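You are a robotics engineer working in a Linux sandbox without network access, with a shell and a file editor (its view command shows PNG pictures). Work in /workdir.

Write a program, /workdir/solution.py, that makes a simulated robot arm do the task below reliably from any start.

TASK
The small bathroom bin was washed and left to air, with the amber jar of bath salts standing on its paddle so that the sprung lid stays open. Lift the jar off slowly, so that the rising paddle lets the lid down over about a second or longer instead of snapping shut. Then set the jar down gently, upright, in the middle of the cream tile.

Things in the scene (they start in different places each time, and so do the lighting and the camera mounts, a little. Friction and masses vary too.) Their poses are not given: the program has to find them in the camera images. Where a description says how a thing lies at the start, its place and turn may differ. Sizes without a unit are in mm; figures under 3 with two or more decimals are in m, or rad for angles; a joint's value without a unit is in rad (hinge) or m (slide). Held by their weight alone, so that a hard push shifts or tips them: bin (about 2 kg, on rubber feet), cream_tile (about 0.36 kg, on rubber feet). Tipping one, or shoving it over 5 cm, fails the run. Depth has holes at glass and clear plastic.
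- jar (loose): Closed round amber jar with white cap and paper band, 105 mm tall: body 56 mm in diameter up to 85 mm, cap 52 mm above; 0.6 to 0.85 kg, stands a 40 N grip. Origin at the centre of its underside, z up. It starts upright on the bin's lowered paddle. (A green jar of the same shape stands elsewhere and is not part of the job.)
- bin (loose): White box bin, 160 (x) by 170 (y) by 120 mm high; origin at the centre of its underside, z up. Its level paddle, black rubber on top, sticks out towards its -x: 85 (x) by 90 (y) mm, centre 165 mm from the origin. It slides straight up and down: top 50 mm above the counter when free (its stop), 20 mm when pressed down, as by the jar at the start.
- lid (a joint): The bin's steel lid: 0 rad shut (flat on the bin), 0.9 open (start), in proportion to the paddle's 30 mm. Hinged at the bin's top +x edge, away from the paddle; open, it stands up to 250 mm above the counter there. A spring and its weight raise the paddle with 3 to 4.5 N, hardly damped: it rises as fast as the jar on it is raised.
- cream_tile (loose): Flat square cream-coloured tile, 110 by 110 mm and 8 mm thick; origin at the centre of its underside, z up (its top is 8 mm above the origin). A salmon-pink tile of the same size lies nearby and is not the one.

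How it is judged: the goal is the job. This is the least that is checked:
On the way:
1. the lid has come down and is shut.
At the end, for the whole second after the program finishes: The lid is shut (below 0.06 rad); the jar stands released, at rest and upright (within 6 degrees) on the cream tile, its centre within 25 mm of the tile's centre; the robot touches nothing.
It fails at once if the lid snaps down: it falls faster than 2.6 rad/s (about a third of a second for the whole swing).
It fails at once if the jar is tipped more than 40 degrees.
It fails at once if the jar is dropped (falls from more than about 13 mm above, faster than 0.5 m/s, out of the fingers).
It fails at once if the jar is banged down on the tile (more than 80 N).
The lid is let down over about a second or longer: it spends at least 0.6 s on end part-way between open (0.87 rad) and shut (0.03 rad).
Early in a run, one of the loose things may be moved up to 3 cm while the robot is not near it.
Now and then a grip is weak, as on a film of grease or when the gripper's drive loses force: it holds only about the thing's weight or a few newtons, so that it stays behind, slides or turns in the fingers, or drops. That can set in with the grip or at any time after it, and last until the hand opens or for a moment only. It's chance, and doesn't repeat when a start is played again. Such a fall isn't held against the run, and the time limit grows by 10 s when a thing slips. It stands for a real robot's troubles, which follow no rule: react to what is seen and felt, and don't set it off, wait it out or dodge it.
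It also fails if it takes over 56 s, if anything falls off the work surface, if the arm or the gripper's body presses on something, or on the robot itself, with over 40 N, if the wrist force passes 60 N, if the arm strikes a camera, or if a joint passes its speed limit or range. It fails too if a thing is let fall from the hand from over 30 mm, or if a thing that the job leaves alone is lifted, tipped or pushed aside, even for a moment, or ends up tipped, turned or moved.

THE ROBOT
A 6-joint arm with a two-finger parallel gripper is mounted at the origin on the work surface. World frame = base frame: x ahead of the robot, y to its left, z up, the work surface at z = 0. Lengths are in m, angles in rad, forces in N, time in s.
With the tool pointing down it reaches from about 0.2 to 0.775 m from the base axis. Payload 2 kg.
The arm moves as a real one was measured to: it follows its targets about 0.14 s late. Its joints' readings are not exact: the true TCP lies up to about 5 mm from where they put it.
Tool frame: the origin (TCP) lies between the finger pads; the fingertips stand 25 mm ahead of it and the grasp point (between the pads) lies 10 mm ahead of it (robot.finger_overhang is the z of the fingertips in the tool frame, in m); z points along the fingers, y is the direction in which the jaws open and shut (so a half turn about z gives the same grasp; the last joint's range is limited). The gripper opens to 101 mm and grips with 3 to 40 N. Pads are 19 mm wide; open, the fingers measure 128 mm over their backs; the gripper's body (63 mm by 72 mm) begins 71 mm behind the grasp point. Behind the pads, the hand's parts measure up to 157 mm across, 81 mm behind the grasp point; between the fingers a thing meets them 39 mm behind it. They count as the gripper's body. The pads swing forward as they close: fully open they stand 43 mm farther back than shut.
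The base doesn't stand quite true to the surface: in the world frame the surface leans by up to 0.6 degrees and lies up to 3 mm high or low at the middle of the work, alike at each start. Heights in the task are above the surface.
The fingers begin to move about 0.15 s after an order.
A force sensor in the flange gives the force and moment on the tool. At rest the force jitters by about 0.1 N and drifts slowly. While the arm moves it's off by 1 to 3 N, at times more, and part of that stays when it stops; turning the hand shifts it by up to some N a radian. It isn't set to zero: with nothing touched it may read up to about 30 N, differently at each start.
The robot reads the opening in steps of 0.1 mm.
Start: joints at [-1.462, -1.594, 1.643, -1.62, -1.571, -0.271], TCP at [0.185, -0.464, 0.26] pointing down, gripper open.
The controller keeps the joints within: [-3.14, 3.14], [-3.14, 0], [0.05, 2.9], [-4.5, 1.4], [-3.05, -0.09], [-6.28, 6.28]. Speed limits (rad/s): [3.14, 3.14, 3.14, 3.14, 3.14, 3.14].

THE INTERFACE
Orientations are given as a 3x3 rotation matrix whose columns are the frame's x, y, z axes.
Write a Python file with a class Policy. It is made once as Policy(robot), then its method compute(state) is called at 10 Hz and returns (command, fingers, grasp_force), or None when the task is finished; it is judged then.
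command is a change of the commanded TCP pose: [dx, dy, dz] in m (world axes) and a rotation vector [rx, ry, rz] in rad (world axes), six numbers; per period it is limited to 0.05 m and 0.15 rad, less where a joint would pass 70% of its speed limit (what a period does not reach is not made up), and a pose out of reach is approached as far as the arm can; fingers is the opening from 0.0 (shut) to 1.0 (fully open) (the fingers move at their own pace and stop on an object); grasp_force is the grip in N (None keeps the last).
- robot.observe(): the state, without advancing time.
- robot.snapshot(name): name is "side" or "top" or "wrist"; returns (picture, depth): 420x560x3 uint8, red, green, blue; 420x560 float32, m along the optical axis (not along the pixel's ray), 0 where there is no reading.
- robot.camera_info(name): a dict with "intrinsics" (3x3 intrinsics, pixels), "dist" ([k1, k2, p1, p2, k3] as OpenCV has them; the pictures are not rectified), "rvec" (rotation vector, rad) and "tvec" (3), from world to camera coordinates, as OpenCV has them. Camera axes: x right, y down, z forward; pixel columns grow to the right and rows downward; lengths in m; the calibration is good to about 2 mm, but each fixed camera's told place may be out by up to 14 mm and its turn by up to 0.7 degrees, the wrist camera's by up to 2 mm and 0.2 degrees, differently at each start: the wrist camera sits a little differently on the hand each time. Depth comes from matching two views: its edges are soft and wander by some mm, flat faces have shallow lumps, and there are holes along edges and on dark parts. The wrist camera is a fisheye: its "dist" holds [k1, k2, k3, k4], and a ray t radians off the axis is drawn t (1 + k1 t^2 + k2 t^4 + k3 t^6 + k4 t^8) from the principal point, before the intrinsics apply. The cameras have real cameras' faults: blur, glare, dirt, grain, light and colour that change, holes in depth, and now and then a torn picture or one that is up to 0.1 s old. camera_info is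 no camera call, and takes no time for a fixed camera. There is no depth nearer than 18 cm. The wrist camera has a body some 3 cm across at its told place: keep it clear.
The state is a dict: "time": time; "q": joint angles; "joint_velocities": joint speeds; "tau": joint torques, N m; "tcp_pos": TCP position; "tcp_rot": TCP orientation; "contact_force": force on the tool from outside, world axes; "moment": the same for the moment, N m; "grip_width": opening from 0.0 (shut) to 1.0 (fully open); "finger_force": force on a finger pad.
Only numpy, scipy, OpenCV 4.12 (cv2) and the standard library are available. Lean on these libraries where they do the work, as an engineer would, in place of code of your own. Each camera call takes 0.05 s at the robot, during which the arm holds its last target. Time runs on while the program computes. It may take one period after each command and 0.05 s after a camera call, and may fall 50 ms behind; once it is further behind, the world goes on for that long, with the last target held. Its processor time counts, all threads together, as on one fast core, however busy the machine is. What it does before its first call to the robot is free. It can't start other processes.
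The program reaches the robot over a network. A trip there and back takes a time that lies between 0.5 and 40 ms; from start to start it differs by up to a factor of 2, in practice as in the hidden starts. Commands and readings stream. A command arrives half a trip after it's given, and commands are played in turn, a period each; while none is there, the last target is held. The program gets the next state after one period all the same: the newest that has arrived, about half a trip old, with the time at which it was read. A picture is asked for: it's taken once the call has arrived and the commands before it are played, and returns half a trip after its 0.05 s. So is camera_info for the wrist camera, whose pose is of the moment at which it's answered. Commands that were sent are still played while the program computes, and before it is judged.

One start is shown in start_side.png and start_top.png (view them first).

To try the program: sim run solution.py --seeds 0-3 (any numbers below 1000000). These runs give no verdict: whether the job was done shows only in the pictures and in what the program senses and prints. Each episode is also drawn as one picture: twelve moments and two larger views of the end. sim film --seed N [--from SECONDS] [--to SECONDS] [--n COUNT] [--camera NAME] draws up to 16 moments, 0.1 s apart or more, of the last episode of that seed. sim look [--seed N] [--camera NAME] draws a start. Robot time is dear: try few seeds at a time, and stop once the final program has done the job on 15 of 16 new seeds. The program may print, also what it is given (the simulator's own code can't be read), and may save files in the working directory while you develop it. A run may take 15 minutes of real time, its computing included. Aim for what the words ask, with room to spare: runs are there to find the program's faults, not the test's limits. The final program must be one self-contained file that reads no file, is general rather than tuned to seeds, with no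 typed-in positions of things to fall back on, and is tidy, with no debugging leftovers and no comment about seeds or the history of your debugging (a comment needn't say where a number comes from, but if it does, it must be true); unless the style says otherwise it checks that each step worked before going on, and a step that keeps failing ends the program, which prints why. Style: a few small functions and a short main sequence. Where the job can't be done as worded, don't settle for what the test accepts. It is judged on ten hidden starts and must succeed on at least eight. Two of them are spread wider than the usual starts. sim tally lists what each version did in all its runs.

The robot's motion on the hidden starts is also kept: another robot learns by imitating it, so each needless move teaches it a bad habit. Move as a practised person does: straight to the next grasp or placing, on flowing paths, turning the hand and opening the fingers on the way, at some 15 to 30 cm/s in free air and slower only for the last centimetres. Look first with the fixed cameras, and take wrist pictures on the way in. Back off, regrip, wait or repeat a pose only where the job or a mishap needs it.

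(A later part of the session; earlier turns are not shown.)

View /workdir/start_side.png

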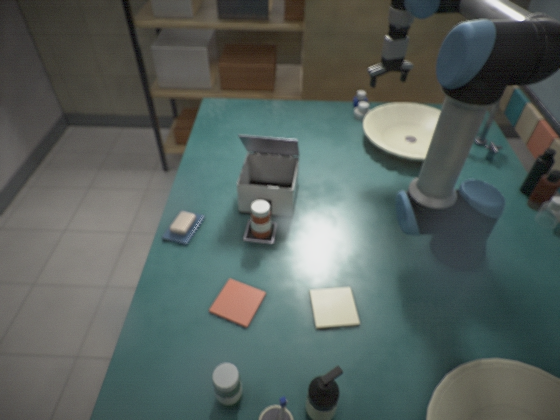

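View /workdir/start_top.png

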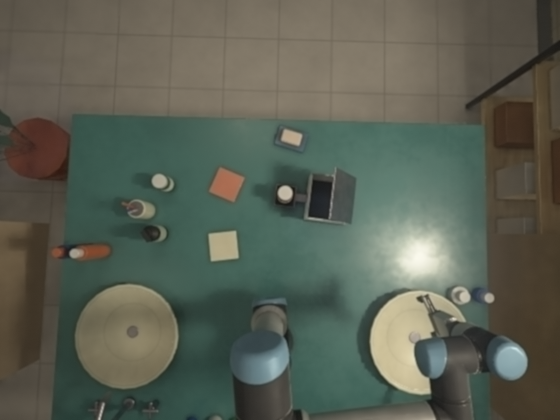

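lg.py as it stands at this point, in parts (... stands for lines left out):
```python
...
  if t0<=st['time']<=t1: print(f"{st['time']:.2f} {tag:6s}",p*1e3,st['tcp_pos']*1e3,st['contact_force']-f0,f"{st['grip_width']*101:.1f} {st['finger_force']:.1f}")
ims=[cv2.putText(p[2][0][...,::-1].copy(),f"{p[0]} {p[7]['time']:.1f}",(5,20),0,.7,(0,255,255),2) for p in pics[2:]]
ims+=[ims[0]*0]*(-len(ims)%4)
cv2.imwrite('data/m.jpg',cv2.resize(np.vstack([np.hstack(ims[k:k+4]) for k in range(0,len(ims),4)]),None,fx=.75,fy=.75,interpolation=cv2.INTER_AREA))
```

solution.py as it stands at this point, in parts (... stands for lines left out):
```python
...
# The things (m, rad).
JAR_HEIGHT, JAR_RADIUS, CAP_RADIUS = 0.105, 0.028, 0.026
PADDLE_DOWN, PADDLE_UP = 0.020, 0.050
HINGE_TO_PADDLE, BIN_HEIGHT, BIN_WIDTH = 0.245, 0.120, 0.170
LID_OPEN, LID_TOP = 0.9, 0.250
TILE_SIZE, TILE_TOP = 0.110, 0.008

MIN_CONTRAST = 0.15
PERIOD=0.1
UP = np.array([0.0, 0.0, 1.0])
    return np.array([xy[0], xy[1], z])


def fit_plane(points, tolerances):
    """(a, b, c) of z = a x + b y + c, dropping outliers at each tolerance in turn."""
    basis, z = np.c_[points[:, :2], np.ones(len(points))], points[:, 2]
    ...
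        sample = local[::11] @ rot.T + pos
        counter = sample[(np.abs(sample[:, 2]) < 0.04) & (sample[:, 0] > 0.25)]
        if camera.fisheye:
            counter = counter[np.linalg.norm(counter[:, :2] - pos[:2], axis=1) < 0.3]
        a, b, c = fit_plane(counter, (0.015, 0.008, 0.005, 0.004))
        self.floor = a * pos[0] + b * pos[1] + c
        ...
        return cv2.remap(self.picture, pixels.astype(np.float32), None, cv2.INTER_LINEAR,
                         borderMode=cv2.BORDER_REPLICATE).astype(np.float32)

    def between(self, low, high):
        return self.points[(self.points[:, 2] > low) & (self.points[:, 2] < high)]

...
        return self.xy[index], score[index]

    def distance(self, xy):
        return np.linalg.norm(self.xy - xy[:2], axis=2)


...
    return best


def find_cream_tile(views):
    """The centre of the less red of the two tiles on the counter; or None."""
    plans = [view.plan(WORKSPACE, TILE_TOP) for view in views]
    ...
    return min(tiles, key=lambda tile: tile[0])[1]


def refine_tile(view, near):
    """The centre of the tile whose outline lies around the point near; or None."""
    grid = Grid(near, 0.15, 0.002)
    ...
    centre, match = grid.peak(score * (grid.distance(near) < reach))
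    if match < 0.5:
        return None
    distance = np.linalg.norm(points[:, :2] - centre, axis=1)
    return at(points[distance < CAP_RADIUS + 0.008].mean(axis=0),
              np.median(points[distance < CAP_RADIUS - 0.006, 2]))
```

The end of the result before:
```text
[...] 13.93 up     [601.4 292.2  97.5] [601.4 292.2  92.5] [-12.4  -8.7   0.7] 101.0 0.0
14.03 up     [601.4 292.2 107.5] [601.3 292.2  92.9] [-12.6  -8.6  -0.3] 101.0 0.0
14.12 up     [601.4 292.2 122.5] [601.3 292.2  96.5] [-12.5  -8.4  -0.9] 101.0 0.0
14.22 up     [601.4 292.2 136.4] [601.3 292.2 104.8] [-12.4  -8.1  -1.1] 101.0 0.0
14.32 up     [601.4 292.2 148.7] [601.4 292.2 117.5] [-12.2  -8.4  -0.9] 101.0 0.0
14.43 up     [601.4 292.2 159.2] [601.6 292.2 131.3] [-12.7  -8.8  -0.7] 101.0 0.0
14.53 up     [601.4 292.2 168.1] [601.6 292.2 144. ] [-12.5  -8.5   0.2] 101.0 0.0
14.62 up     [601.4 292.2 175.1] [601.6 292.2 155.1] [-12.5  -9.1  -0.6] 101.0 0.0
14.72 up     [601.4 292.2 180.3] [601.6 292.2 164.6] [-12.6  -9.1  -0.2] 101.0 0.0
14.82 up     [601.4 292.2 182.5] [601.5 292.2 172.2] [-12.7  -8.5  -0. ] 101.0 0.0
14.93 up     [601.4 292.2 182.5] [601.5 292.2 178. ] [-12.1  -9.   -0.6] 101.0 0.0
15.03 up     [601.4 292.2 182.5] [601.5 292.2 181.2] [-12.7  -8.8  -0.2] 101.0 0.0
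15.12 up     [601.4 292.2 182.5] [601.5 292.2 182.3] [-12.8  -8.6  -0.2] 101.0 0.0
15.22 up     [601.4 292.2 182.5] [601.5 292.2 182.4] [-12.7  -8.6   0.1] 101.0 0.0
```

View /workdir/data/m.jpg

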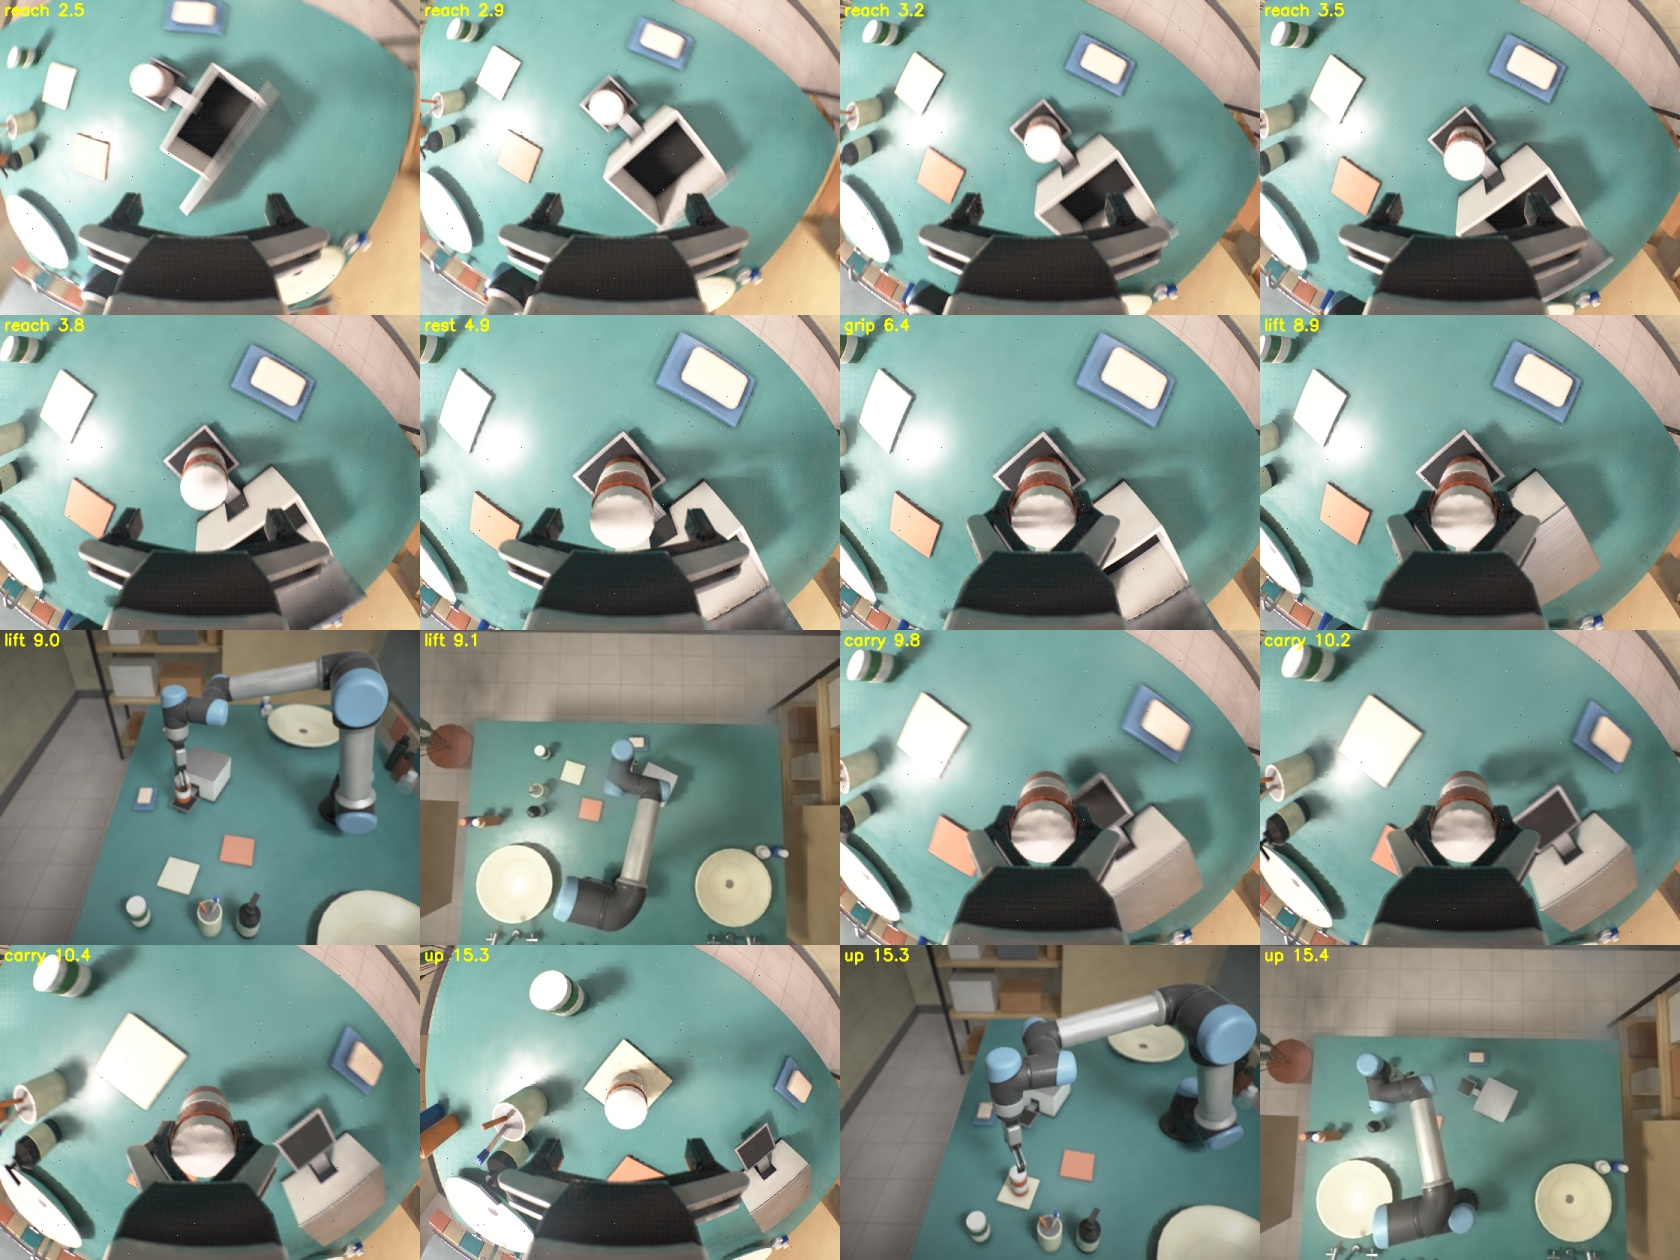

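```bash
cd /workdir; python3 - <<'E'
s=open('solution.py').read()
a=s.index('MIN_CONTRAST = '); b=s.index('def at(')
s=s[:a]+'''# The hand (m, rad, N).
FULL_OPENING, OPENING = 0.101, 0.085
GRIP_FORCE = 30.0
GRIP_DEPTH = 0.022          # TCP below the cap's top: pads on the body, palm clear of the cap
GRIP_HEIGHT = JAR_HEIGHT - GRIP_DEPTH
YAW_FREEDOM = 0.7           # this far from square to the bin, the hand still clears the lid
MAX_SLIDE = 0.030           # the longest slide of the jar in the fingers that is looked for

# Motion (m, s).
PERIOD = 0.1
FREE_SPEED, CARRY_SPEED, LIFT_SPEED, TOUCH_SPEED = 0.28, 0.20, 0.020, 0.013
SPEED_UP, SLOW_DOWN, TURN_SPEED = 0.6, 0.2, 1.4
CRUISE_HEIGHT = LID_TOP + 0.045
LIFT_CLEARANCE, TOUCH_CLEARANCE = 0.013, 0.007

MIN_CONTRAST = 0.15
ATTEMPTS = 4
UP = np.array([0.0, 0.0, 1.0])


class Failure(Exception):
    """The job cannot go on; the message says why."""


class Mishap(Exception):
    """A step went wrong in a way that a fresh grip can mend."""


'''+s[b:]
s=s.replace('''def fit_plane(''','''def apart(a, b):
    """Distance in plan between points, or arrays of points."""
    return np.linalg.norm(a[..., :2] - b[..., :2], axis=-1)


def wrap(angle):
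    return (angle + np.pi) % (2 * np.pi) - np.pi


def fit_plane(''',1)
s=s.replace("np.linalg.norm(counter[:, :2] - pos[:2], axis=1)","apart(counter, pos)")
s=s.replace("np.linalg.norm(self.xy - xy[:2], axis=2)","apart(self.xy, xy)")
s=s.replace("np.linalg.norm(points[:, :2] - centre, axis=1)","apart(points, centre)")
a=s.index('    def plan('); b=s.index('    def between')
s=s[:a]+'''    def local(self, world):
        return (world - self.pos) @ self.rot

    def colours(self, local):
        """The picture's colours at a 2-D array of points in the camera's frame."""
        pixels = self.camera.pixels(local.reshape(-1, 3)).reshape(*local.shape[:2], 2)
        return cv2.remap(self.picture, pixels.astype(np.float32), None, cv2.INTER_LINEAR,
                         borderMode=cv2.BORDER_REPLICATE).astype(np.float32)

    def plan(self, grid, z):
        """The picture redrawn on a level grid at height z."""
        return self.colours(self.local(np.insert(grid.xy, 2, z, axis=2)))

'''+s[b:]
s+='''

def lid_height(view, bin_centre):
    """Height of the lid over the middle of the bin; None if the view doesn't show it."""
    points = view.between(BIN_HEIGHT - 0.02, LID_TOP)
    heights = points[apart(points, bin_centre) < 0.06, 2]
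    return np.median(heights) if len(heights) > 60 else None


class SlideGauge:
    """Tells how far the jar has slid down in the fingers, from its amber and white bands."""

    def __init__(self, view, cap):
        facing = np.arctan2(*(view.pos - cap)[1::-1]) + np.linspace(-0.5, 0.5, 9)
        rim = cap + JAR_RADIUS * np.c_[np.cos(facing), np.sin(facing), 0 * facing]
        drops = np.arange(0.004, 0.085 + MAX_SLIDE, 0.001)
        self.wall = view.local(rim - drops[:, None, None] * UP)
        self.gripped = self.bands(view)[drops < 0.085]

    def bands(self, view):
        red, green, _ = view.colours(self.wall).mean(axis=1).T
        return (red - green) / (red + green + 20)

    def read(self, view):
        """The slide in m; None if the bands are not recognised."""
        match = cv2.matchTemplate(self.bands(view), self.gripped, cv2.TM_CCOEFF_NORMED)
        return 0.001 * match.argmax() if match.max() > 0.7 else None


class Scene:
    """Where the things are: found with the fixed cameras, and kept up to date by the steps."""

    def __init__(self, top, side):
        lid = find_open_lid(top) or find_open_lid(side)
        if lid is None:
            raise Failure("the bin's open lid was not found")
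        self.paddle, self.front = lid
        self.bin = self.paddle - BIN_TO_PADDLE * self.front
        caps = [find_cap(view, at(self.paddle, PADDLE_DOWN + JAR_HEIGHT), 0.055)
                for view in (top, side)]
        caps = [cap for cap in caps if cap is not None]
        if not caps:
            raise Failure("no jar was found on the paddle")
        self.cap = np.mean(caps, axis=0)
        self.tile = find_cream_tile((top, side))
        if self.tile is None:
            raise Failure("the two tiles were not found")
        points = top.between(0.02, 0.3)
        self.clutter = points[apart(points, self.cap) > 0.055]
        self.floor = 0.0    # the counter's height by the arm's own readings

    def on_paddle(self):
        return apart(self.cap, self.paddle) < 0.06 and self.cap[2] > JAR_HEIGHT + 0.01


# ---------------------------------------------------------------- moving

class Arm:
    """The robot with its commanded pose. Moves are generators of one command per period."""

    def __init__(self, robot):
        self.robot = robot
        self.cameras = {name: Camera(robot.camera_info(name), fisheye=name == "wrist")
                        for name in ("top", "side", "wrist")}
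        self.state = self.start = robot.observe()
        self.pos = np.array(self.start["tcp_pos"])
        self.yaw = np.arctan2(self.start["tcp_rot"][1, 0], self.start["tcp_rot"][0, 0])
        self.opening = FULL_OPENING
        self.tare = self.start["contact_force"][2]

    @property
    def width(self):
        return self.state["grip_width"] * FULL_OPENING

    @property
    def load(self):
        """Weight hanging on the hand; negative while the hand presses down on something."""
        return self.tare - self.state["contact_force"][2]

    def holding(self):
        return self.width > 2 * CAP_RADIUS - 0.006

    def look(self, name):
        camera, before = self.cameras[name], self.robot.observe()
        picture, depth = self.robot.snapshot(name)
        if not camera.fisheye:
            return View(camera, picture, depth, camera.pos, camera.rot)
        # The hand's pose when the picture was taken, 0.05 s before the call returned.
        after = self.robot.observe()
        back = 0.05 / max(after["time"] - before["time"], 0.05)
        pos = back * before["tcp_pos"] + (1 - back) * after["tcp_pos"]
        rot = Rotation.from_matrix([before["tcp_rot"], after["tcp_rot"]]).mean([back, 1 - back])
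        turn = rot.as_matrix() @ self.start["tcp_rot"].T
        mount = camera.pos - self.start["tcp_pos"]
        return View(camera, picture, depth, pos + turn @ mount, turn @ camera.rot)

    def step(self, shift=(0.0, 0.0, 0.0), turn=0.0):
        self.pos, self.yaw = self.pos + shift, self.yaw + turn
        return [*shift, 0.0, 0.0, turn], self.opening / FULL_OPENING, GRIP_FORCE

    def glide(self, corners, goal, speed, end_speed=0.01, turn=0.0):
        """Flow round the corners to goal(), which may change on the way, turning early on."""
        points = np.array([self.pos, *corners, goal()])
        degree = min(2, len(points) - 1)
        knots = np.r_[[0] * degree, np.linspace(0, 1, len(points) - degree + 1), [1] * degree]
        curve = BSpline(knots, points, degree)(np.linspace(0, 1, 200))
        arc = np.r_[0, np.cumsum(np.linalg.norm(np.diff(curve, axis=0), axis=1))] + 1e-9
        turn_length = 0.75 * arc[-1]
        if turn:
            speed = min(speed, TURN_SPEED * turn_length / (1.5 * abs(turn)))
        first_yaw, done, pace, correction = self.yaw, 0.0, 0.0, np.zeros(3)
        while done < arc[-1] or np.linalg.norm(goal() - self.pos) > 0.0007:
            braking = np.sqrt(end_speed ** 2 + 2 * SLOW_DOWN * (arc[-1] - done))
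            pace = min(speed, pace + SPEED_UP * PERIOD,
                       max(end_speed, braking - SLOW_DOWN * PERIOD / 2))
            done = min(arc[-1], done + pace * PERIOD)
            correction += np.clip(0.4 * (goal() - points[-1] - correction), -0.008, 0.008)
            pos = np.array([np.interp(done, arc, axis) for axis in curve.T]) + correction
            share = min(1.0, done / turn_length)
            yaw = first_yaw + turn * share ** 2 * (3 - 2 * share)
            yield self.step(pos - self.pos, yaw - self.yaw)

    def glide_to_height(self, z, speed, end_speed=0.01):
        goal = at(self.pos, z)
        return self.glide([], lambda: goal, speed, end_speed)


def towards(start, end, distance):
    """The point in plan that lies the given distance along the way, at most at its end."""
    return start[:2] + (end[:2] - start[:2]) * distance / max(apart(start, end), distance)


def grasp_turn(arm, scene):
    """The least turn that keeps the camera and the knuckles out of the lid's way."""
    square = wrap(np.arctan2(scene.front[1], scene.front[0]) - arm.yaw - np.pi / 2) + np.pi / 2
    return square - np.clip(square, -YAW_FREEDOM, YAW_FREEDOM)


def placing_turn(arm, scene):
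    """The least turn that leaves the fingers room to open among tall things by the tile."""
    tall = scene.clutter[scene.clutter[:, 2] > 0.07]

    def room(turn):
        jaw = 0.055 * np.array([-np.sin(arm.yaw + turn), np.cos(arm.yaw + turn)])
        return min(apart(tall, scene.tile + side * jaw).min(initial=0.06) for side in (-1, 1))

    return max((0.0, 0.3, -0.3, 0.6, -0.6, 0.9, -0.9), key=room)


def clearing_height(scene, start):
    """How high the jar's underside must travel for jar and hand to pass over the clutter."""
    way = np.linspace(start[:2], scene.tile, 15)
    distance = apart(scene.clutter[:, None], way).min(axis=1)
    heights = scene.clutter[:, 2]
    under_jar = heights[distance < JAR_RADIUS + 0.02].max(initial=TILE_TOP)
    under_hand = heights[distance < 0.09].max(initial=0.0) - 0.11
    return max(under_jar, under_hand) + 0.02


# ---------------------------------------------------------------- the steps

def survey(arm):
    """Find the things with the fixed cameras."""
    for tries_left in reversed(range(ATTEMPTS)):
        try:
            return Scene(arm.look("top"), arm.look("side"))
        except Failure:
            if not tries_left:
                raise


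def sight_jar(arm, scene, sightings):
    """Update the jar's place from a wrist picture; True if an earlier picture agrees."""
    view = arm.look("wrist")
    cap = find_cap(view, scene.cap, 0.06)
    agreed = cap is not None and any(
        seen is not None and apart(cap, seen) < 0.006 and abs(view.floor - floor) < 0.003
        for seen, floor in sightings)
    sightings.append((cap, view.floor))
    if cap is not None:
        if scene.on_paddle():
            shift = (cap - scene.cap)[:2]
            scene.paddle, scene.bin = scene.paddle + shift, scene.bin + shift
        scene.cap = cap
    if agreed:
        scene.floor = view.floor
    elif len(sightings) > 7:
        raise Mishap("the wrist camera did not make out the jar")
    return agreed


def reach(arm, scene):
    """Bring the open fingers down around the jar, steering by wrist pictures on the way in."""
    def goal():
        top = PADDLE_DOWN + JAR_HEIGHT if scene.on_paddle() else scene.cap[2]
        return at(scene.cap, scene.floor + top - GRIP_DEPTH)

    corners, turn = [at(scene.cap, arm.pos[2]), goal() + 0.01 * UP], 0.0
    if apart(arm.pos, scene.cap) > 0.2:
        ahead = [towards(arm.pos, scene.cap, 0.08), (arm.pos + 2 * scene.cap) / 3, scene.cap]
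        corners[:1] = [at(xy, CRUISE_HEIGHT) for xy in ahead]
        turn = grasp_turn(arm, scene)
    sightings, sure = [], False
    for command in arm.glide(corners, goal, FREE_SPEED, turn=turn):
        yield command
        if arm.load < -15:
            raise Mishap("the hand met something on the way to the jar")
        left = np.linalg.norm(goal() - arm.pos)
        if not sure and left < (0.11 if sightings else 0.19):
            sure = sight_jar(arm, scene, sightings)
        while not sure and arm.pos[2] - goal()[2] < 0.075:
            sure = sight_jar(arm, scene, sightings)
        if sure:
            arm.opening = OPENING


def grip(arm, scene):
    """Close on the jar's body; returns a gauge of its sliding from here on."""
    arm.opening, unloaded = 0.0, []
    for _ in range(20):
        width = arm.width
        if not unloaded or width > 2 * JAR_RADIUS + 0.01:
            unloaded.append(arm.state["contact_force"][2])
        yield arm.step()
        if arm.width < OPENING - 0.01 and abs(arm.width - width) < 0.0005:
            break
    arm.tare = np.mean(unloaded)
    if abs(arm.width - 2 * JAR_RADIUS) > 0.004:
        raise Mishap(f"the fingers closed to {1000 * arm.width:.0f} mm, not on the jar's body")
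    return SlideGauge(arm.look("wrist"), scene.cap)


def measure_slide(arm, gauge, view):
    """The jar's slide, from a second picture if need be; the worst if neither shows it."""
    slide = gauge.read(view)
    if slide is None:
        slide = gauge.read(arm.look("wrist"))
    return MAX_SLIDE if slide is None else slide


def lift(arm, scene, gauge):
    """Raise the jar slowly until it hangs free; if it slips, stand it back where it was."""
    low, width = arm.pos[2], arm.width
    travel = PADDLE_UP - PADDLE_DOWN if scene.on_paddle() else 0.0
    for command in arm.glide_to_height(low + travel + LIFT_CLEARANCE, LIFT_SPEED, LIFT_SPEED):
        yield command
        if arm.width < width - 0.002:
            break
    view = arm.look("wrist")
    slide = measure_slide(arm, gauge, view)
    if slide > 0.003 or arm.width < width - 0.002:
        if arm.holding():
            above = min(arm.pos[2], low + slide + TOUCH_CLEARANCE)
            yield from arm.glide_to_height(above, 2 * LIFT_SPEED, TOUCH_SPEED)
            yield from set_down(arm, low)
        raise Mishap("the jar slipped in the fingers while being lifted")
    tile = refine_tile(view, scene.tile)
    if tile is None:
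        tile = refine_tile(arm.look("side"), scene.tile)
    if tile is not None:
        scene.tile = tile


def check_lid(arm, scene):
    for name in ("side", "top", "wrist", "side"):
        height = lid_height(arm.look(name), scene.bin)
        if height is not None and height < BIN_HEIGHT + 0.015:
            return
    raise Failure("the jar is off the paddle, but the lid is not seen to be shut")


def carry(arm, scene, gauge):
    """Take the jar level off the paddle, then down to just above the middle of the tile."""
    slide, width, sightings, sure, checked = 0.0, arm.width, [scene.tile], False, False

    def goal():
        return at(scene.tile, scene.floor + TILE_TOP + GRIP_HEIGHT + slide + TOUCH_CLEARANCE)

    level = max(arm.pos[2], scene.floor + clearing_height(scene, arm.pos) + GRIP_HEIGHT)
    corners = [at(xy, level) for xy in (arm.pos, towards(arm.pos, scene.tile, 0.1), scene.tile)]
    for command in arm.glide(corners, goal, CARRY_SPEED, TOUCH_SPEED, placing_turn(arm, scene)):
        yield command
        left = apart(arm.pos, scene.tile)
        if not arm.holding():
            raise Mishap("the jar slipped out of the fingers on the way")
        if arm.load < -4 and left < 0.015:
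            return
        if not sure and 0.09 < left < 0.16:
            tile = refine_tile(arm.look("wrist"), scene.tile)
            if tile is not None:
                sure = apart(np.array(sightings), tile).min() < 0.008
                sightings.append(tile)
                scene.tile = tile if sure else scene.tile
        if (not checked and left < 0.015) or arm.width < width - 0.002:
            slide = measure_slide(arm, gauge, arm.look("wrist"))
            width, checked = arm.width, left < 0.015


def set_down(arm, lowest):
    """Lower the jar gently until its weight has left the hand."""
    while arm.load > 0 and arm.holding() and arm.pos[2] > lowest:
        yield arm.step(-TOUCH_SPEED * PERIOD * UP)
    if arm.load <= 0:
        yield arm.step((arm.state["tcp_pos"][2] - arm.pos[2]) * UP)


def place(arm, scene):
    """Stand the jar on the tile."""
    yield from set_down(arm, scene.floor + GRIP_HEIGHT - 0.01)
    if arm.holding() and arm.load > 4:
        raise Failure("nothing took the jar's weight at the height of the tile")


def let_go(arm, scene):
    """Open the fingers, then rise just far enough for the wrist camera to measure the jar."""
    arm.opening = OPENING
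    for _ in range(20):
        yield arm.step()
        if arm.width > 2 * JAR_RADIUS + 0.008:
            break
    else:
        raise Failure("the fingers did not open")
    top = JAR_HEIGHT + (PADDLE_DOWN if apart(arm.pos, scene.paddle) < 0.08 else TILE_TOP)
    yield from arm.glide_to_height(max(arm.pos[2], scene.floor + top + 0.075), FREE_SPEED, 0.04)


def find_jar_again(arm, scene):
    """The cap of the jar that the hand has let go, not of one that stood there before."""
    tall = scene.clutter[scene.clutter[:, 2] > JAR_HEIGHT - 0.02]
    for radius in (0.04, 0.08, 0.12, 0.16):
        cap = find_cap(arm.look("wrist"), at(arm.pos, JAR_HEIGHT + 0.01), radius)
        if cap is not None and np.sum(apart(tall, cap) < CAP_RADIUS) < 30:
            return cap
    raise Failure("the jar is not seen standing anywhere near the hand")


def job(arm):
    scene = survey(arm)
    for _ in range(ATTEMPTS):
        try:
            yield from reach(arm, scene)
            gauge = yield from grip(arm, scene)
            yield from lift(arm, scene, gauge)
            check_lid(arm, scene)
            yield from carry(arm, scene, gauge)
            yield from place(arm, scene)
        except Mishap as mishap:
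            print(f"Mishap: {mishap}.")
        yield from let_go(arm, scene)
        scene.cap = find_jar_again(arm, scene)
        off = apart(scene.cap, scene.tile)
        if off < 0.012:
            print(f"Done: lid shut, jar {1000 * off:.0f} mm from the middle of the cream tile.")
            return
    raise Failure(f"the jar is not in the middle of the tile after {ATTEMPTS} attempts")


class Policy:
    def __init__(self, robot):
        self.arm = Arm(robot)
        self.commands = job(self.arm)

    def compute(self, state):
        self.arm.state = state
        try:
            return next(self.commands, None)
        except Failure as failure:
            print(f"Stopped: {failure}.")
            return None
'''
s=s.replace("HINGE_TO_PADDLE, BIN_HEIGHT, BIN_WIDTH = 0.245, 0.120, 0.170","BIN_TO_PADDLE, HINGE_TO_PADDLE = 0.165, 0.245\nBIN_HEIGHT, BIN_WIDTH = 0.120, 0.170")
open('solution.py','w').write(s)
E
cat > hook.txt <<'E'

import pickle as _pk, sys as _sys
_log=[];_pics=[];_notes=[];_A=[]
def _spy(f,name):
    def g(*a,**k):
        r=f(*a,**k); _notes.append((round(_A[0].state['time'],2),name,None if r is None else np.round(np.array(r)*1e3,1).tolist())); return r
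    return g
for _n in('find_cap','refine_tile','lid_height','find_cream_tile','placing_turn','grasp_turn','clearing_height'): globals()[_n]=_spy(globals()[_n],_n)
SlideGauge.read=_spy(SlideGauge.read,'slide')
_vi=View.__init__
def _v(s,c,p,d,pos,rot):
    _vi(s,c,p,d,pos,rot); _pics.append((_sys._getframe(2).f_code.co_name,c.fisheye,(p,d),None,pos,rot,None,_A[0].state))
    if c.fisheye:_notes.append((round(_A[0].state['time'],2),'floor',round(s.floor*1e3,1)))
View.__init__=_v
_P=Policy
class Policy(_P):
    def compute(s,st):
        _A[:]=[s.arm]
        o=_P.compute(s,st); g=s.commands.gi_yieldfrom
        _log.append((g.__name__ if g else '-',st,s.arm.pos.copy()))
        if o is None:
            k=int(abs(s.arm.cameras['top'].pos[1])*1e7); print('id',k)
            _pk.dump((_log,_pics),open(f'/workdir/data/r_{k}.pkl','wb')); open(f'/workdir/data/r_{k}.txt','w').write('\n'.join(' '.join(map(str,n)) for n in _notes)+'\n')
            _log.clear();_pics.clear();_notes.clear()
        return o
E
cat > go.sh <<'E'
cat solution.py hook.txt $2 > dev.py; sim run dev.py --seeds $1 > out.txt; grep -v 'printed:\|    id ' out.txt | sed 's/(forces smoothed.*limit)//'
awk '/^seed [0-9]+:/{s=$2;sub(":","",s)} /^    id /{system("mv data/r_"$2".pkl data/e"s".pkl; mv data/r_"$2".txt data/e"s".txt")}' out.txt
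E
bash go.sh 1-4; for i in 1 2 3 4; do echo; tr '\n' ';' < data/e$i.txt; done
```

```text
seed 1: ran (12.57 s, 0.21 s of it while the program computed)
  peaks : {'wrist_N': 13.91, 'joint_speed': 0.24}
    Done: lid shut, jar 1 mm from the middle of the cream tile.
seed 2: ran (12.38 s, 0.16 s of it while the program computed)
  peaks : {'wrist_N': 15.16, 'joint_speed': 0.21}
    Done: lid shut, jar 1 mm from the middle of the cream tile.
seed 3: ran (13.13 s, 0.19 s of it while the program computed)
  peaks : {'wrist_N': 20.03, 'joint_speed': 0.27}
    Done: lid shut, jar 1 mm from the middle of the cream tile.
seed 4: ran (12.4 s, 0.17 s of it while the program computed)
  peaks : {'wrist_N': 13.14, 'joint_speed': 0.19}
    Done: lid shut, jar 1 mm from the middle of the cream tile.
seed 1 drawn, picture: /workdir/pics/film_13_1.png
seed 2 drawn, picture: /workdir/pics/film_13_2.png
seed 3 drawn, picture: /workdir/pics/film_13_3.png
seed 4 drawn, picture: /workdir/pics/film_13_4.png
4 run

0.06 find_cap [613.8, 80.9, 123.8];0.06 find_cap [627.6, 81.7, 125.7];0.06 find_cream_tile [525.5, 237.2];0.06 grasp_turn 2241.8;3.03 floor -8.3;3.03 find_cap [630.5, 102.3, 125.6];3.4 floor -4.7;3.4 find_cap [619.4, 88.4, 125.4];3.57 floor -4.1;3.57 find_cap [618.7, 87.6, 125.3];5.13 floor -2.2;7.4 floor -2.3;7.4 slide 0.0;7.4 refine_tile [539.5, 233.2];7.4 lid_height None;7.4 lid_height 125.3;7.4 clearing_height 28.0;7.4 placing_turn 0.0;7.67 floor -2.2;7.67 refine_tile [539.5, 233.2];8.64 floor -2.3;8.64 slide 0.0;11.21 floor -1.9;11.21 find_cap [538.6, 233.4, 113.8];
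0.06 find_cap [655.1, -57.2, 127.0];0.06 find_cap [651.6, -41.5, 124.3];0.06 find_cream_tile [562.4, 150.2];0.06 grasp_turn 1763.6;2.58 floor -4.8;2.58 find_cap [645.7, -52.6, 125.7];3.04 floor -4.6;3.04 find_cap [646.2, -51.0, 125.8];4.7 floor -3.8;6.96 floor -3.9;6.96 slide 0.0;6.96 refine_tile [560.4, 164.2];6.96 lid_height 126.4;6.96 clearing_height 28.0;6.96 placing_turn 0.0;7.58 floor -3.8;7.58 refine_tile [560.4, 164.2];8.45 floor -3.8;8.45 slide 0.0;11.02 floor -3.5;11.02 find_cap [561.2, 163.4, 114.4];
0.06 find_cap [535.8, 25.3, 124.9];0.06 find_cap [525.7, 46.1, 124.2];0.06 find_cream_tile [422.0, 306.1];0.06 grasp_turn 2448.7;3.12 floor 0.3;3.12 find_cap [520.7, 31.0, 124.6];3.58 floor -1.5;3.58 find_cap [520.0, 32.4, 124.8];5.25 floor 0.2;7.52 floor 0.4;7.52 slide 0.0;7.52 refine_tile [430.0, 296.1];7.52 lid_height 125.5;7.52 clearing_height 28.0;7.52 placing_turn 0.0;8.44 floor 0.8;8.44 refine_tile [426.0, 296.1];9.31 floor -2.9;9.31 slide 0.0;11.77 floor 1.1;11.77 find_cap [426.9, 296.1, 113.3];
0.06 find_cap [664.2, -95.1, 122.0];0.06 find_cap [671.8, -90.7, 125.0];0.06 find_cream_tile [707.5, 110.0];0.06 grasp_turn 1420.0;2.61 floor -6.6;2.61 find_cap [662.9, -90.9, 126.1];2.98 floor -6.4;2.98 find_cap [663.2, -90.4, 126.3];4.64 floor -5.6;6.9 floor -5.7;6.9 slide 0.0;6.9 refine_tile [713.5, 112.0];6.9 lid_height 125.6;6.9 clearing_height 28.0;6.9 placing_turn 0.0;7.43 floor -5.7;7.43 refine_tile [713.5, 112.0];8.3 floor -6.0;8.3 slide None;8.3 floor -5.7;8.3 slide 0.0;11.03 floor -6.4;11.03 find_cap [714.2, 111.4, 114.7];
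```

View /workdir/pics/film_13_1.png

```bash
cd /workdir; python3 lg.py data/e3.pkl 4.3 12; for i in 1 2 4; do echo; python3 lg.py data/e$i.pkl | grep -A2 -B1 place; done; cat > mm.py <<'E'
import pickle,sys,numpy as np,cv2
ims=[]
for s in sys.argv[2:]:
    log,pics=pickle.load(open(f'data/e{s}.pkl','rb'))
    ims+=[cv2.putText(p[2][0][...,::-1].copy(),f"{s} {p[0]} {p[7]['time']:.1f}",(5,25),0,.8,(0,255,255),2) for p in pics if sys.argv[1]=='all' or p[0] in sys.argv[1].split(',')]
ims+=[ims[0]*0]*(-len(ims)%4)
cv2.imwrite('data/m.jpg',cv2.resize(np.vstack([np.hstack(ims[k:k+4]) for k in range(0,len(ims),4)]),None,fx=.65,fy=.65,interpolation=cv2.INTER_AREA))
E
python3 mm.py all 4
```

View /workdir/data/m.jpg

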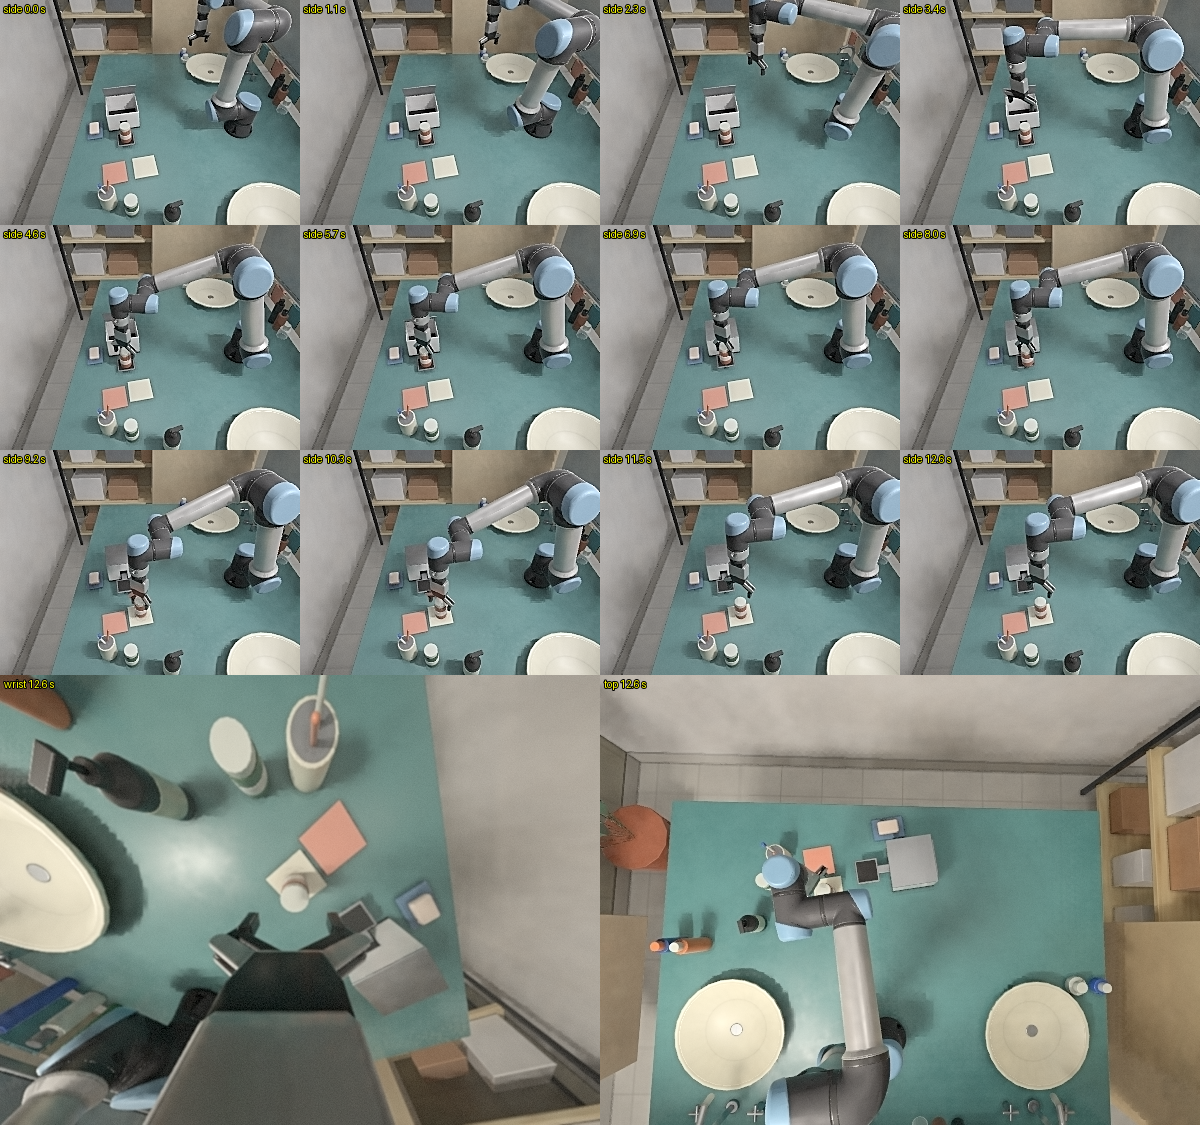

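```text
4.35 reach  [520.   32.4 104.6] [520.1  32.4 119.6] [-3.9 -2.2 -0.3] 84.9 0.0
4.45 reach  [520.   32.4 101.9] [520.   32.4 112.2] [-3.7 -1.9  0.5] 84.9 0.0
4.55 reach  [520.   32.4 101.5] [520.   32.5 106.7] [-3.4 -1.6  0.2] 84.9 0.0
4.65 grip   [520.   32.4 101.5] [520.   32.5 103.3] [-3.5 -1.4  0.2] 84.9 0.0
4.75 grip   [520.   32.4 101.5] [519.9  32.4 101.9] [-3.3 -1.8  0.3] 84.9 0.0
4.85 grip   [520.   32.4 101.5] [520.   32.5 101.5] [-3.7 -1.4 -0.2] 81.0 0.0
4.95 grip   [520.   32.4 101.5] [520.   32.4 101.5] [-3.9 -1.4  0.3] 68.3 0.0
5.05 grip   [520.   32.4 101.5] [519.8  32.5 101.4] [-9.3  0.1  3.4] 55.7 1.9
5.15 grip   [520.   32.4 101.5] [520.1  32.5 101.8] [-6.1 -1.   6.5] 54.6 30.0
5.25 lift   [520.   32.4 103.5] [520.   32.4 101.8] [-6.2 -0.9  6.6] 54.6 30.0
5.42 lift   [520.   32.4 105.5] [520.   32.5 101.9] [-4.7 -1.9  2.4] 54.5 29.8
5.52 lift   [520.   32.4 107.5] [519.9  32.4 102.9] [-2.5 -1.7 -2.7] 54.5 31.7
5.62 lift   [520.   32.4 109.5] [519.9  32.4 104.6] [-2.2 -2.3 -3.1] 54.5 31.7
5.72 lift   [520.   32.4 111.5] [519.9  32.4 106.6] [-2.4 -2.1 -2.4] 54.5 31.7
5.82 lift   [520.   32.4 113.5] [519.9  32.4 108.6] [-1.8 -2.3 -2.9] 54.5 31.7
5.92 lift   [520.   32.4 115.5] [519.9  32.4 110.6] [-2.8 -2.2 -3.5] 54.5 31.7
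6.02 lift   [520.   32.4 117.5] [519.9  32.4 112.5] [-2.5 -1.8 -3.7] 54.5 31.7
6.12 lift   [520.   32.4 119.5] [519.9  32.4 114.6] [-2.6 -2.1 -3.3] 54.5 31.7
6.22 lift   [520.   32.4 121.5] [519.9  32.4 116.6] [-3.1 -2.2 -3.1] 54.5 31.6
6.32 lift   [520.   32.4 123.5] [519.9  32.4 118.5] [-2.6 -1.9 -3.5] 54.5 31.6
6.42 lift   [520.   32.4 125.5] [519.9  32.4 120.5] [-2.4 -1.9 -3.9] 54.5 31.7
6.52 lift   [520.   32.4 127.5] [519.9  32.4 122.5] [-3.  -2.2 -3.5] 54.5 31.7
6.62 lift   [520.   32.4 129.5] [519.9  32.4 124.5] [-2.4 -1.7 -3.3] 54.5 31.7
6.72 lift   [520.   32.4 131.5] [519.9  32.5 126.5] [-2.8 -1.8 -3.9] 54.5 31.7
6.82 lift   [520.   32.4 133.5] [519.9  32.4 128.5] [-2.8 -2.2 -3.7] 54.5 31.8
6.92 lift   [520.   32.4 135.5] [519.9  32.4 130.5] [-2.4 -2.  -4.3] 54.5 31.8
7.02 lift   [520.   32.4 137.5] [519.8  32.5 132.4] [-3.6 -1.9 -6.8] 54.5 33.2
7.12 lift   [520.   32.4 139.5] [519.6  32.5 134.1] [-3.3 -1.8 -7.4] 54.5 33.2
7.22 lift   [520.   32.4 141.5] [519.6  32.5 136.1] [-3.1 -2.1 -7.7] 54.5 33.2
7.32 lift   [520.   32.4 143.5] [519.6  32.5 138.1] [-3.7 -1.7 -7.5] 54.5 33.2
7.42 lift   [520.   32.4 144.5] [519.6  32.5 140.1] [-3.7 -1.5 -7.6] 54.5 33.2
7.52 carry  [518.1  38.1 144.5] [519.6  32.5 142. ] [-3.2 -1.8 -7.6] 54.5 33.2
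7.74 carry  [514.2  49.5 144.5] [519.5  33.  143.8] [-3.  -2.9 -7.3] 54.5 33.2
7.84 carry  [508.4  66.5 144.5] [518.   37.2 143.8] [-3.3 -3.5 -6.9] 54.5 33.2
7.94 carry  [501.9  85.4 144.5] [514.8  46.7 143.8] [-3.5 -3.2 -6.5] 54.5 33.2
8.04 carry  [495.4 104.4 144.5] [509.9  61.4 143.8] [-3.2 -2.6 -6.7] 54.5 33.2
8.14 carry  [489.  123.3 144.5] [503.9  79.1 143.9] [-3.4 -2.2 -6.7] 54.5 33.2
8.24 carry  [482.5 142.2 144.5] [497.6  97.8 143.9] [-3.6 -2.1 -7. ] 54.5 33.2
8.34 carry  [476.  161.1 144.5] [491.1 116.6 143.9] [-3.4 -2.7 -6.6] 54.5 33.2
8.44 carry  [468.  180.1 144.5] [484.7 135.5 143.9] [-3.1 -1.8 -6.6] 54.5 33.2
8.61 carry  [460.6 199.  144.5] [476.1 159.7 143.9] [-2.3 -3.6 -7.2] 54.5 33.2
8.71 carry  [453.5 217.9 144.4] [470.2 174.5 143.9] [-2.8 -2.5 -7.2] 54.5 33.2
8.81 carry  [446.8 236.5 143.2] [463.  192.5 143.9] [-3.2 -2.8 -6.7] 54.5 33.2
8.91 carry  [441.  253.1 140.5] [456.  211.1 143.8] [-3.4 -2.4 -7.1] 54.5 33.2
9.01 carry  [436.  267.3 136.1] [449.2 229.6 142.9] [-2.9 -2.1 -6.9] 54.5 33.2
9.11 carry  [431.9 278.9 130. ] [443.1 246.6 140.6] [-2.9 -1.3 -6.8] 54.5 33.2
9.21 carry  [429.  287.3 122.4] [437.8 261.6 136.8] [-3.7 -1.6 -5.9] 54.5 33.2
9.31 carry  [427.3 292.4 114.4] [433.4 274.  131.3] [-4.  -1.8 -6.1] 54.5 33.2
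9.47 carry  [426.4 294.9 107.2] [429.1 285.8 122.4] [-3.6 -2.2 -5.7] 54.5 33.2
9.57 carry  [426.1 295.8 101.6] [427.6 290.4 116.3] [-3.1 -2.1 -5.8] 54.5 33.2
9.67 carry  [426.  296.   97.9] [426.4 293.4 109.3] [-3.4 -1.7 -6.4] 54.5 33.2
9.77 carry  [426.  296.1  96.5] [425.8 295.1 103.3] [-3.2 -1.5 -6.2] 54.5 33.2
9.87 place  [426.  296.1  95.2] [425.6 295.7  99. ] [-3.7 -1.5 -6.9] 54.5 33.2
9.97 place  [426.  296.1  93.9] [425.5 295.8  96.6] [-3.3 -2.2 -6.9] 54.5 33.2
10.07 place  [426.  296.1  92.6] [425.5 295.9  95.1] [-3.2 -1.3 -6.6] 54.5 33.2
10.17 place  [426.  296.1  91.3] [425.5 295.9  93.8] [-3.1 -1.7 -6.5] 54.5 33.2
10.27 place  [426.  296.1  90. ] [425.5 295.9  92.5] [-3.5 -2.2 -6.5] 54.5 33.2
10.37 place  [426.  296.1  91.4] [425.7 296.1  91.4] [-8.3 -2.7  8.2] 54.5 34.6
10.47 let_go [426.  296.1  91.4] [425.8 296.2  91.3] [-12.8  -4.5  19.2] 54.5 35.6
10.57 let_go [426.  296.1  91.4] [425.7 296.1  91.4] [-9.1 -3.3  7.9] 54.5 34.6
10.67 let_go [426.  296.1  91.4] [425.8 296.   91.4] [-3.5 -2.1  0.4] 58.4 0.0
10.77 let_go [426.  296.1  97.4] [426.  296.1  91.4] [-3.5 -1.9  0.4] 71.2 0.0
10.87 let_go [426.  296.1 109.4] [425.9 296.   92. ] [-3.6 -1.9 -0.9] 83.6 0.0
10.97 let_go [426.  296.1 126.4] [425.8 296.   96.4] [-3.4 -1.7 -1.2] 84.9 0.0
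11.07 let_go [426.  296.1 141.4] [425.9 296.  106.2] [-3.3 -1.5 -1.6] 84.9 0.0
11.17 let_go [426.  296.1 154.5] [426.1 296.1 120.7] [-3.5 -1.5 -0.8] 84.9 0.0
11.27 let_go [426.  296.1 165.5] [426.2 296.2 135.8] [-3.8 -1.8 -0.9] 84.9 0.0
11.37 let_go [426.  296.1 174.5] [426.2 296.2 149.3] [-3.2 -1.3  0.4] 84.9 0.0
11.47 let_go [426.  296.1 181.5] [426.2 296.1 161. ] [-3.9 -1.6 -0.6] 84.9 0.0
11.57 let_go [426.  296.1 186.5] [426.1 296.1 170.7] [-4.  -1.3 -0.1] 84.9 0.0
11.67 let_go [426.  296.1 186.5] [426.1 296.1 178.5] [-3.2 -1.8 -0.6] 84.9 0.0
11.77 -      [426.  296.1 186.5] [426.1 296.1 183.9] [-3.5 -2.2 -0. ] 84.9 0.0

9.21 carry  [539.5 233.2  93.9] [539.2 232.9  99.9] [-2.8 12.6 -6. ] 54.6 33.0
9.31 place  [539.5 233.2  92.6] [539.1 233.1  95.9] [-2.7 13.1 -6.7] 54.6 33.0
9.41 place  [539.5 233.2  91.3] [539.  233.2  93.9] [-2.7 12.9 -6. ] 54.6 33.0
9.51 place  [539.5 233.2  90. ] [539.1 233.2  92.5] [-2.8 12.5 -6.2] 54.6 33.0
9.61 place  [539.5 233.2  88.7] [539.1 233.2  91.2] [-2.8 12.8 -5.8] 54.6 33.0
9.71 place  [539.5 233.2  87.4] [539.1 233.2  89.9] [-2.5 12.9 -5.9] 54.6 33.0
9.81 place  [539.5 233.2  88.7] [539.2 233.2  88.7] [-5.9 12.2  4.3] 54.6 33.8
9.91 let_go [539.5 233.2  88.7] [539.3 233.3  88.5] [-10.4  11.3  13.2] 54.6 34.7
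10.01 let_go [539.5 233.2  88.7] [539.2 233.3  88.7] [-7.6 11.8  5.1] 54.6 34.0

9.02 carry  [560.4 164.2  93.4] [560.  163.6  99.2] [-2.   3.8 -7.1] 54.6 33.4
9.12 place  [560.4 164.2  92.1] [559.9 164.   95.3] [-1.5  4.1 -6.8] 54.6 33.4
9.22 place  [560.4 164.2  90.8] [559.8 164.1  93.3] [-1.5  3.8 -7.4] 54.6 33.4
9.32 place  [560.4 164.2  89.5] [559.9 164.1  91.9] [-1.9  3.7 -7.1] 54.6 33.4
9.42 place  [560.4 164.2  88.2] [559.9 164.2  90.6] [-2.   3.7 -7. ] 54.6 33.4
9.52 place  [560.4 164.2  86.9] [559.9 164.2  89.3] [-1.9  3.7 -6.6] 54.6 33.4
9.62 place  [560.4 164.2  88.4] [560.1 164.2  88.4] [-5.8  3.9  6.9] 54.6 34.6
9.72 let_go [560.4 164.2  88.4] [560.4 164.4  88.3] [-8.4  4.  15.2] 54.6 35.3
9.82 let_go [560.4 164.2  88.4] [560.2 164.3  88.4] [-6.4  4.1  5.4] 54.6 34.5

8.93 carry  [713.5 112.   91.6] [712.9 111.6  97.2] [ 6.6 -1.4 -7.1] 54.6 33.4
9.03 place  [713.5 112.   90.3] [712.9 111.9  93.2] [ 6.4 -1.2 -7.7] 54.6 33.4
9.12 place  [713.5 112.   89. ] [713.  112.   91.2] [ 6.9 -1.8 -6.7] 54.6 33.4
9.22 place  [713.5 112.   87.7] [713.  112.1  89.9] [ 7.1 -1.9 -6.2] 54.6 33.4
9.32 place  [713.5 112.   86.4] [713.  112.   88.7] [ 6.6 -1.7 -6.5] 54.6 33.4
9.43 place  [713.5 112.   85.1] [713.  112.1  87.4] [ 6.7 -1.3 -6.5] 54.6 33.4
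9.53 place  [713.5 112.   83.8] [713. 112.  86.] [ 6.9 -2.  -6.6] 54.6 33.4
9.62 place  [713.5 112.   85.5] [713.3 112.1  85.5] [ 2.6 -1.7  7.2] 54.6 34.6
9.72 let_go [713.5 112.   85.5] [713.5 112.1  85.5] [ 0.4 -1.6 12.2] 54.6 35.1
9.82 let_go [713.5 112.   85.5] [713.4 112.1  85.6] [ 2.9 -2.1  4.8] 54.6 34.4
```

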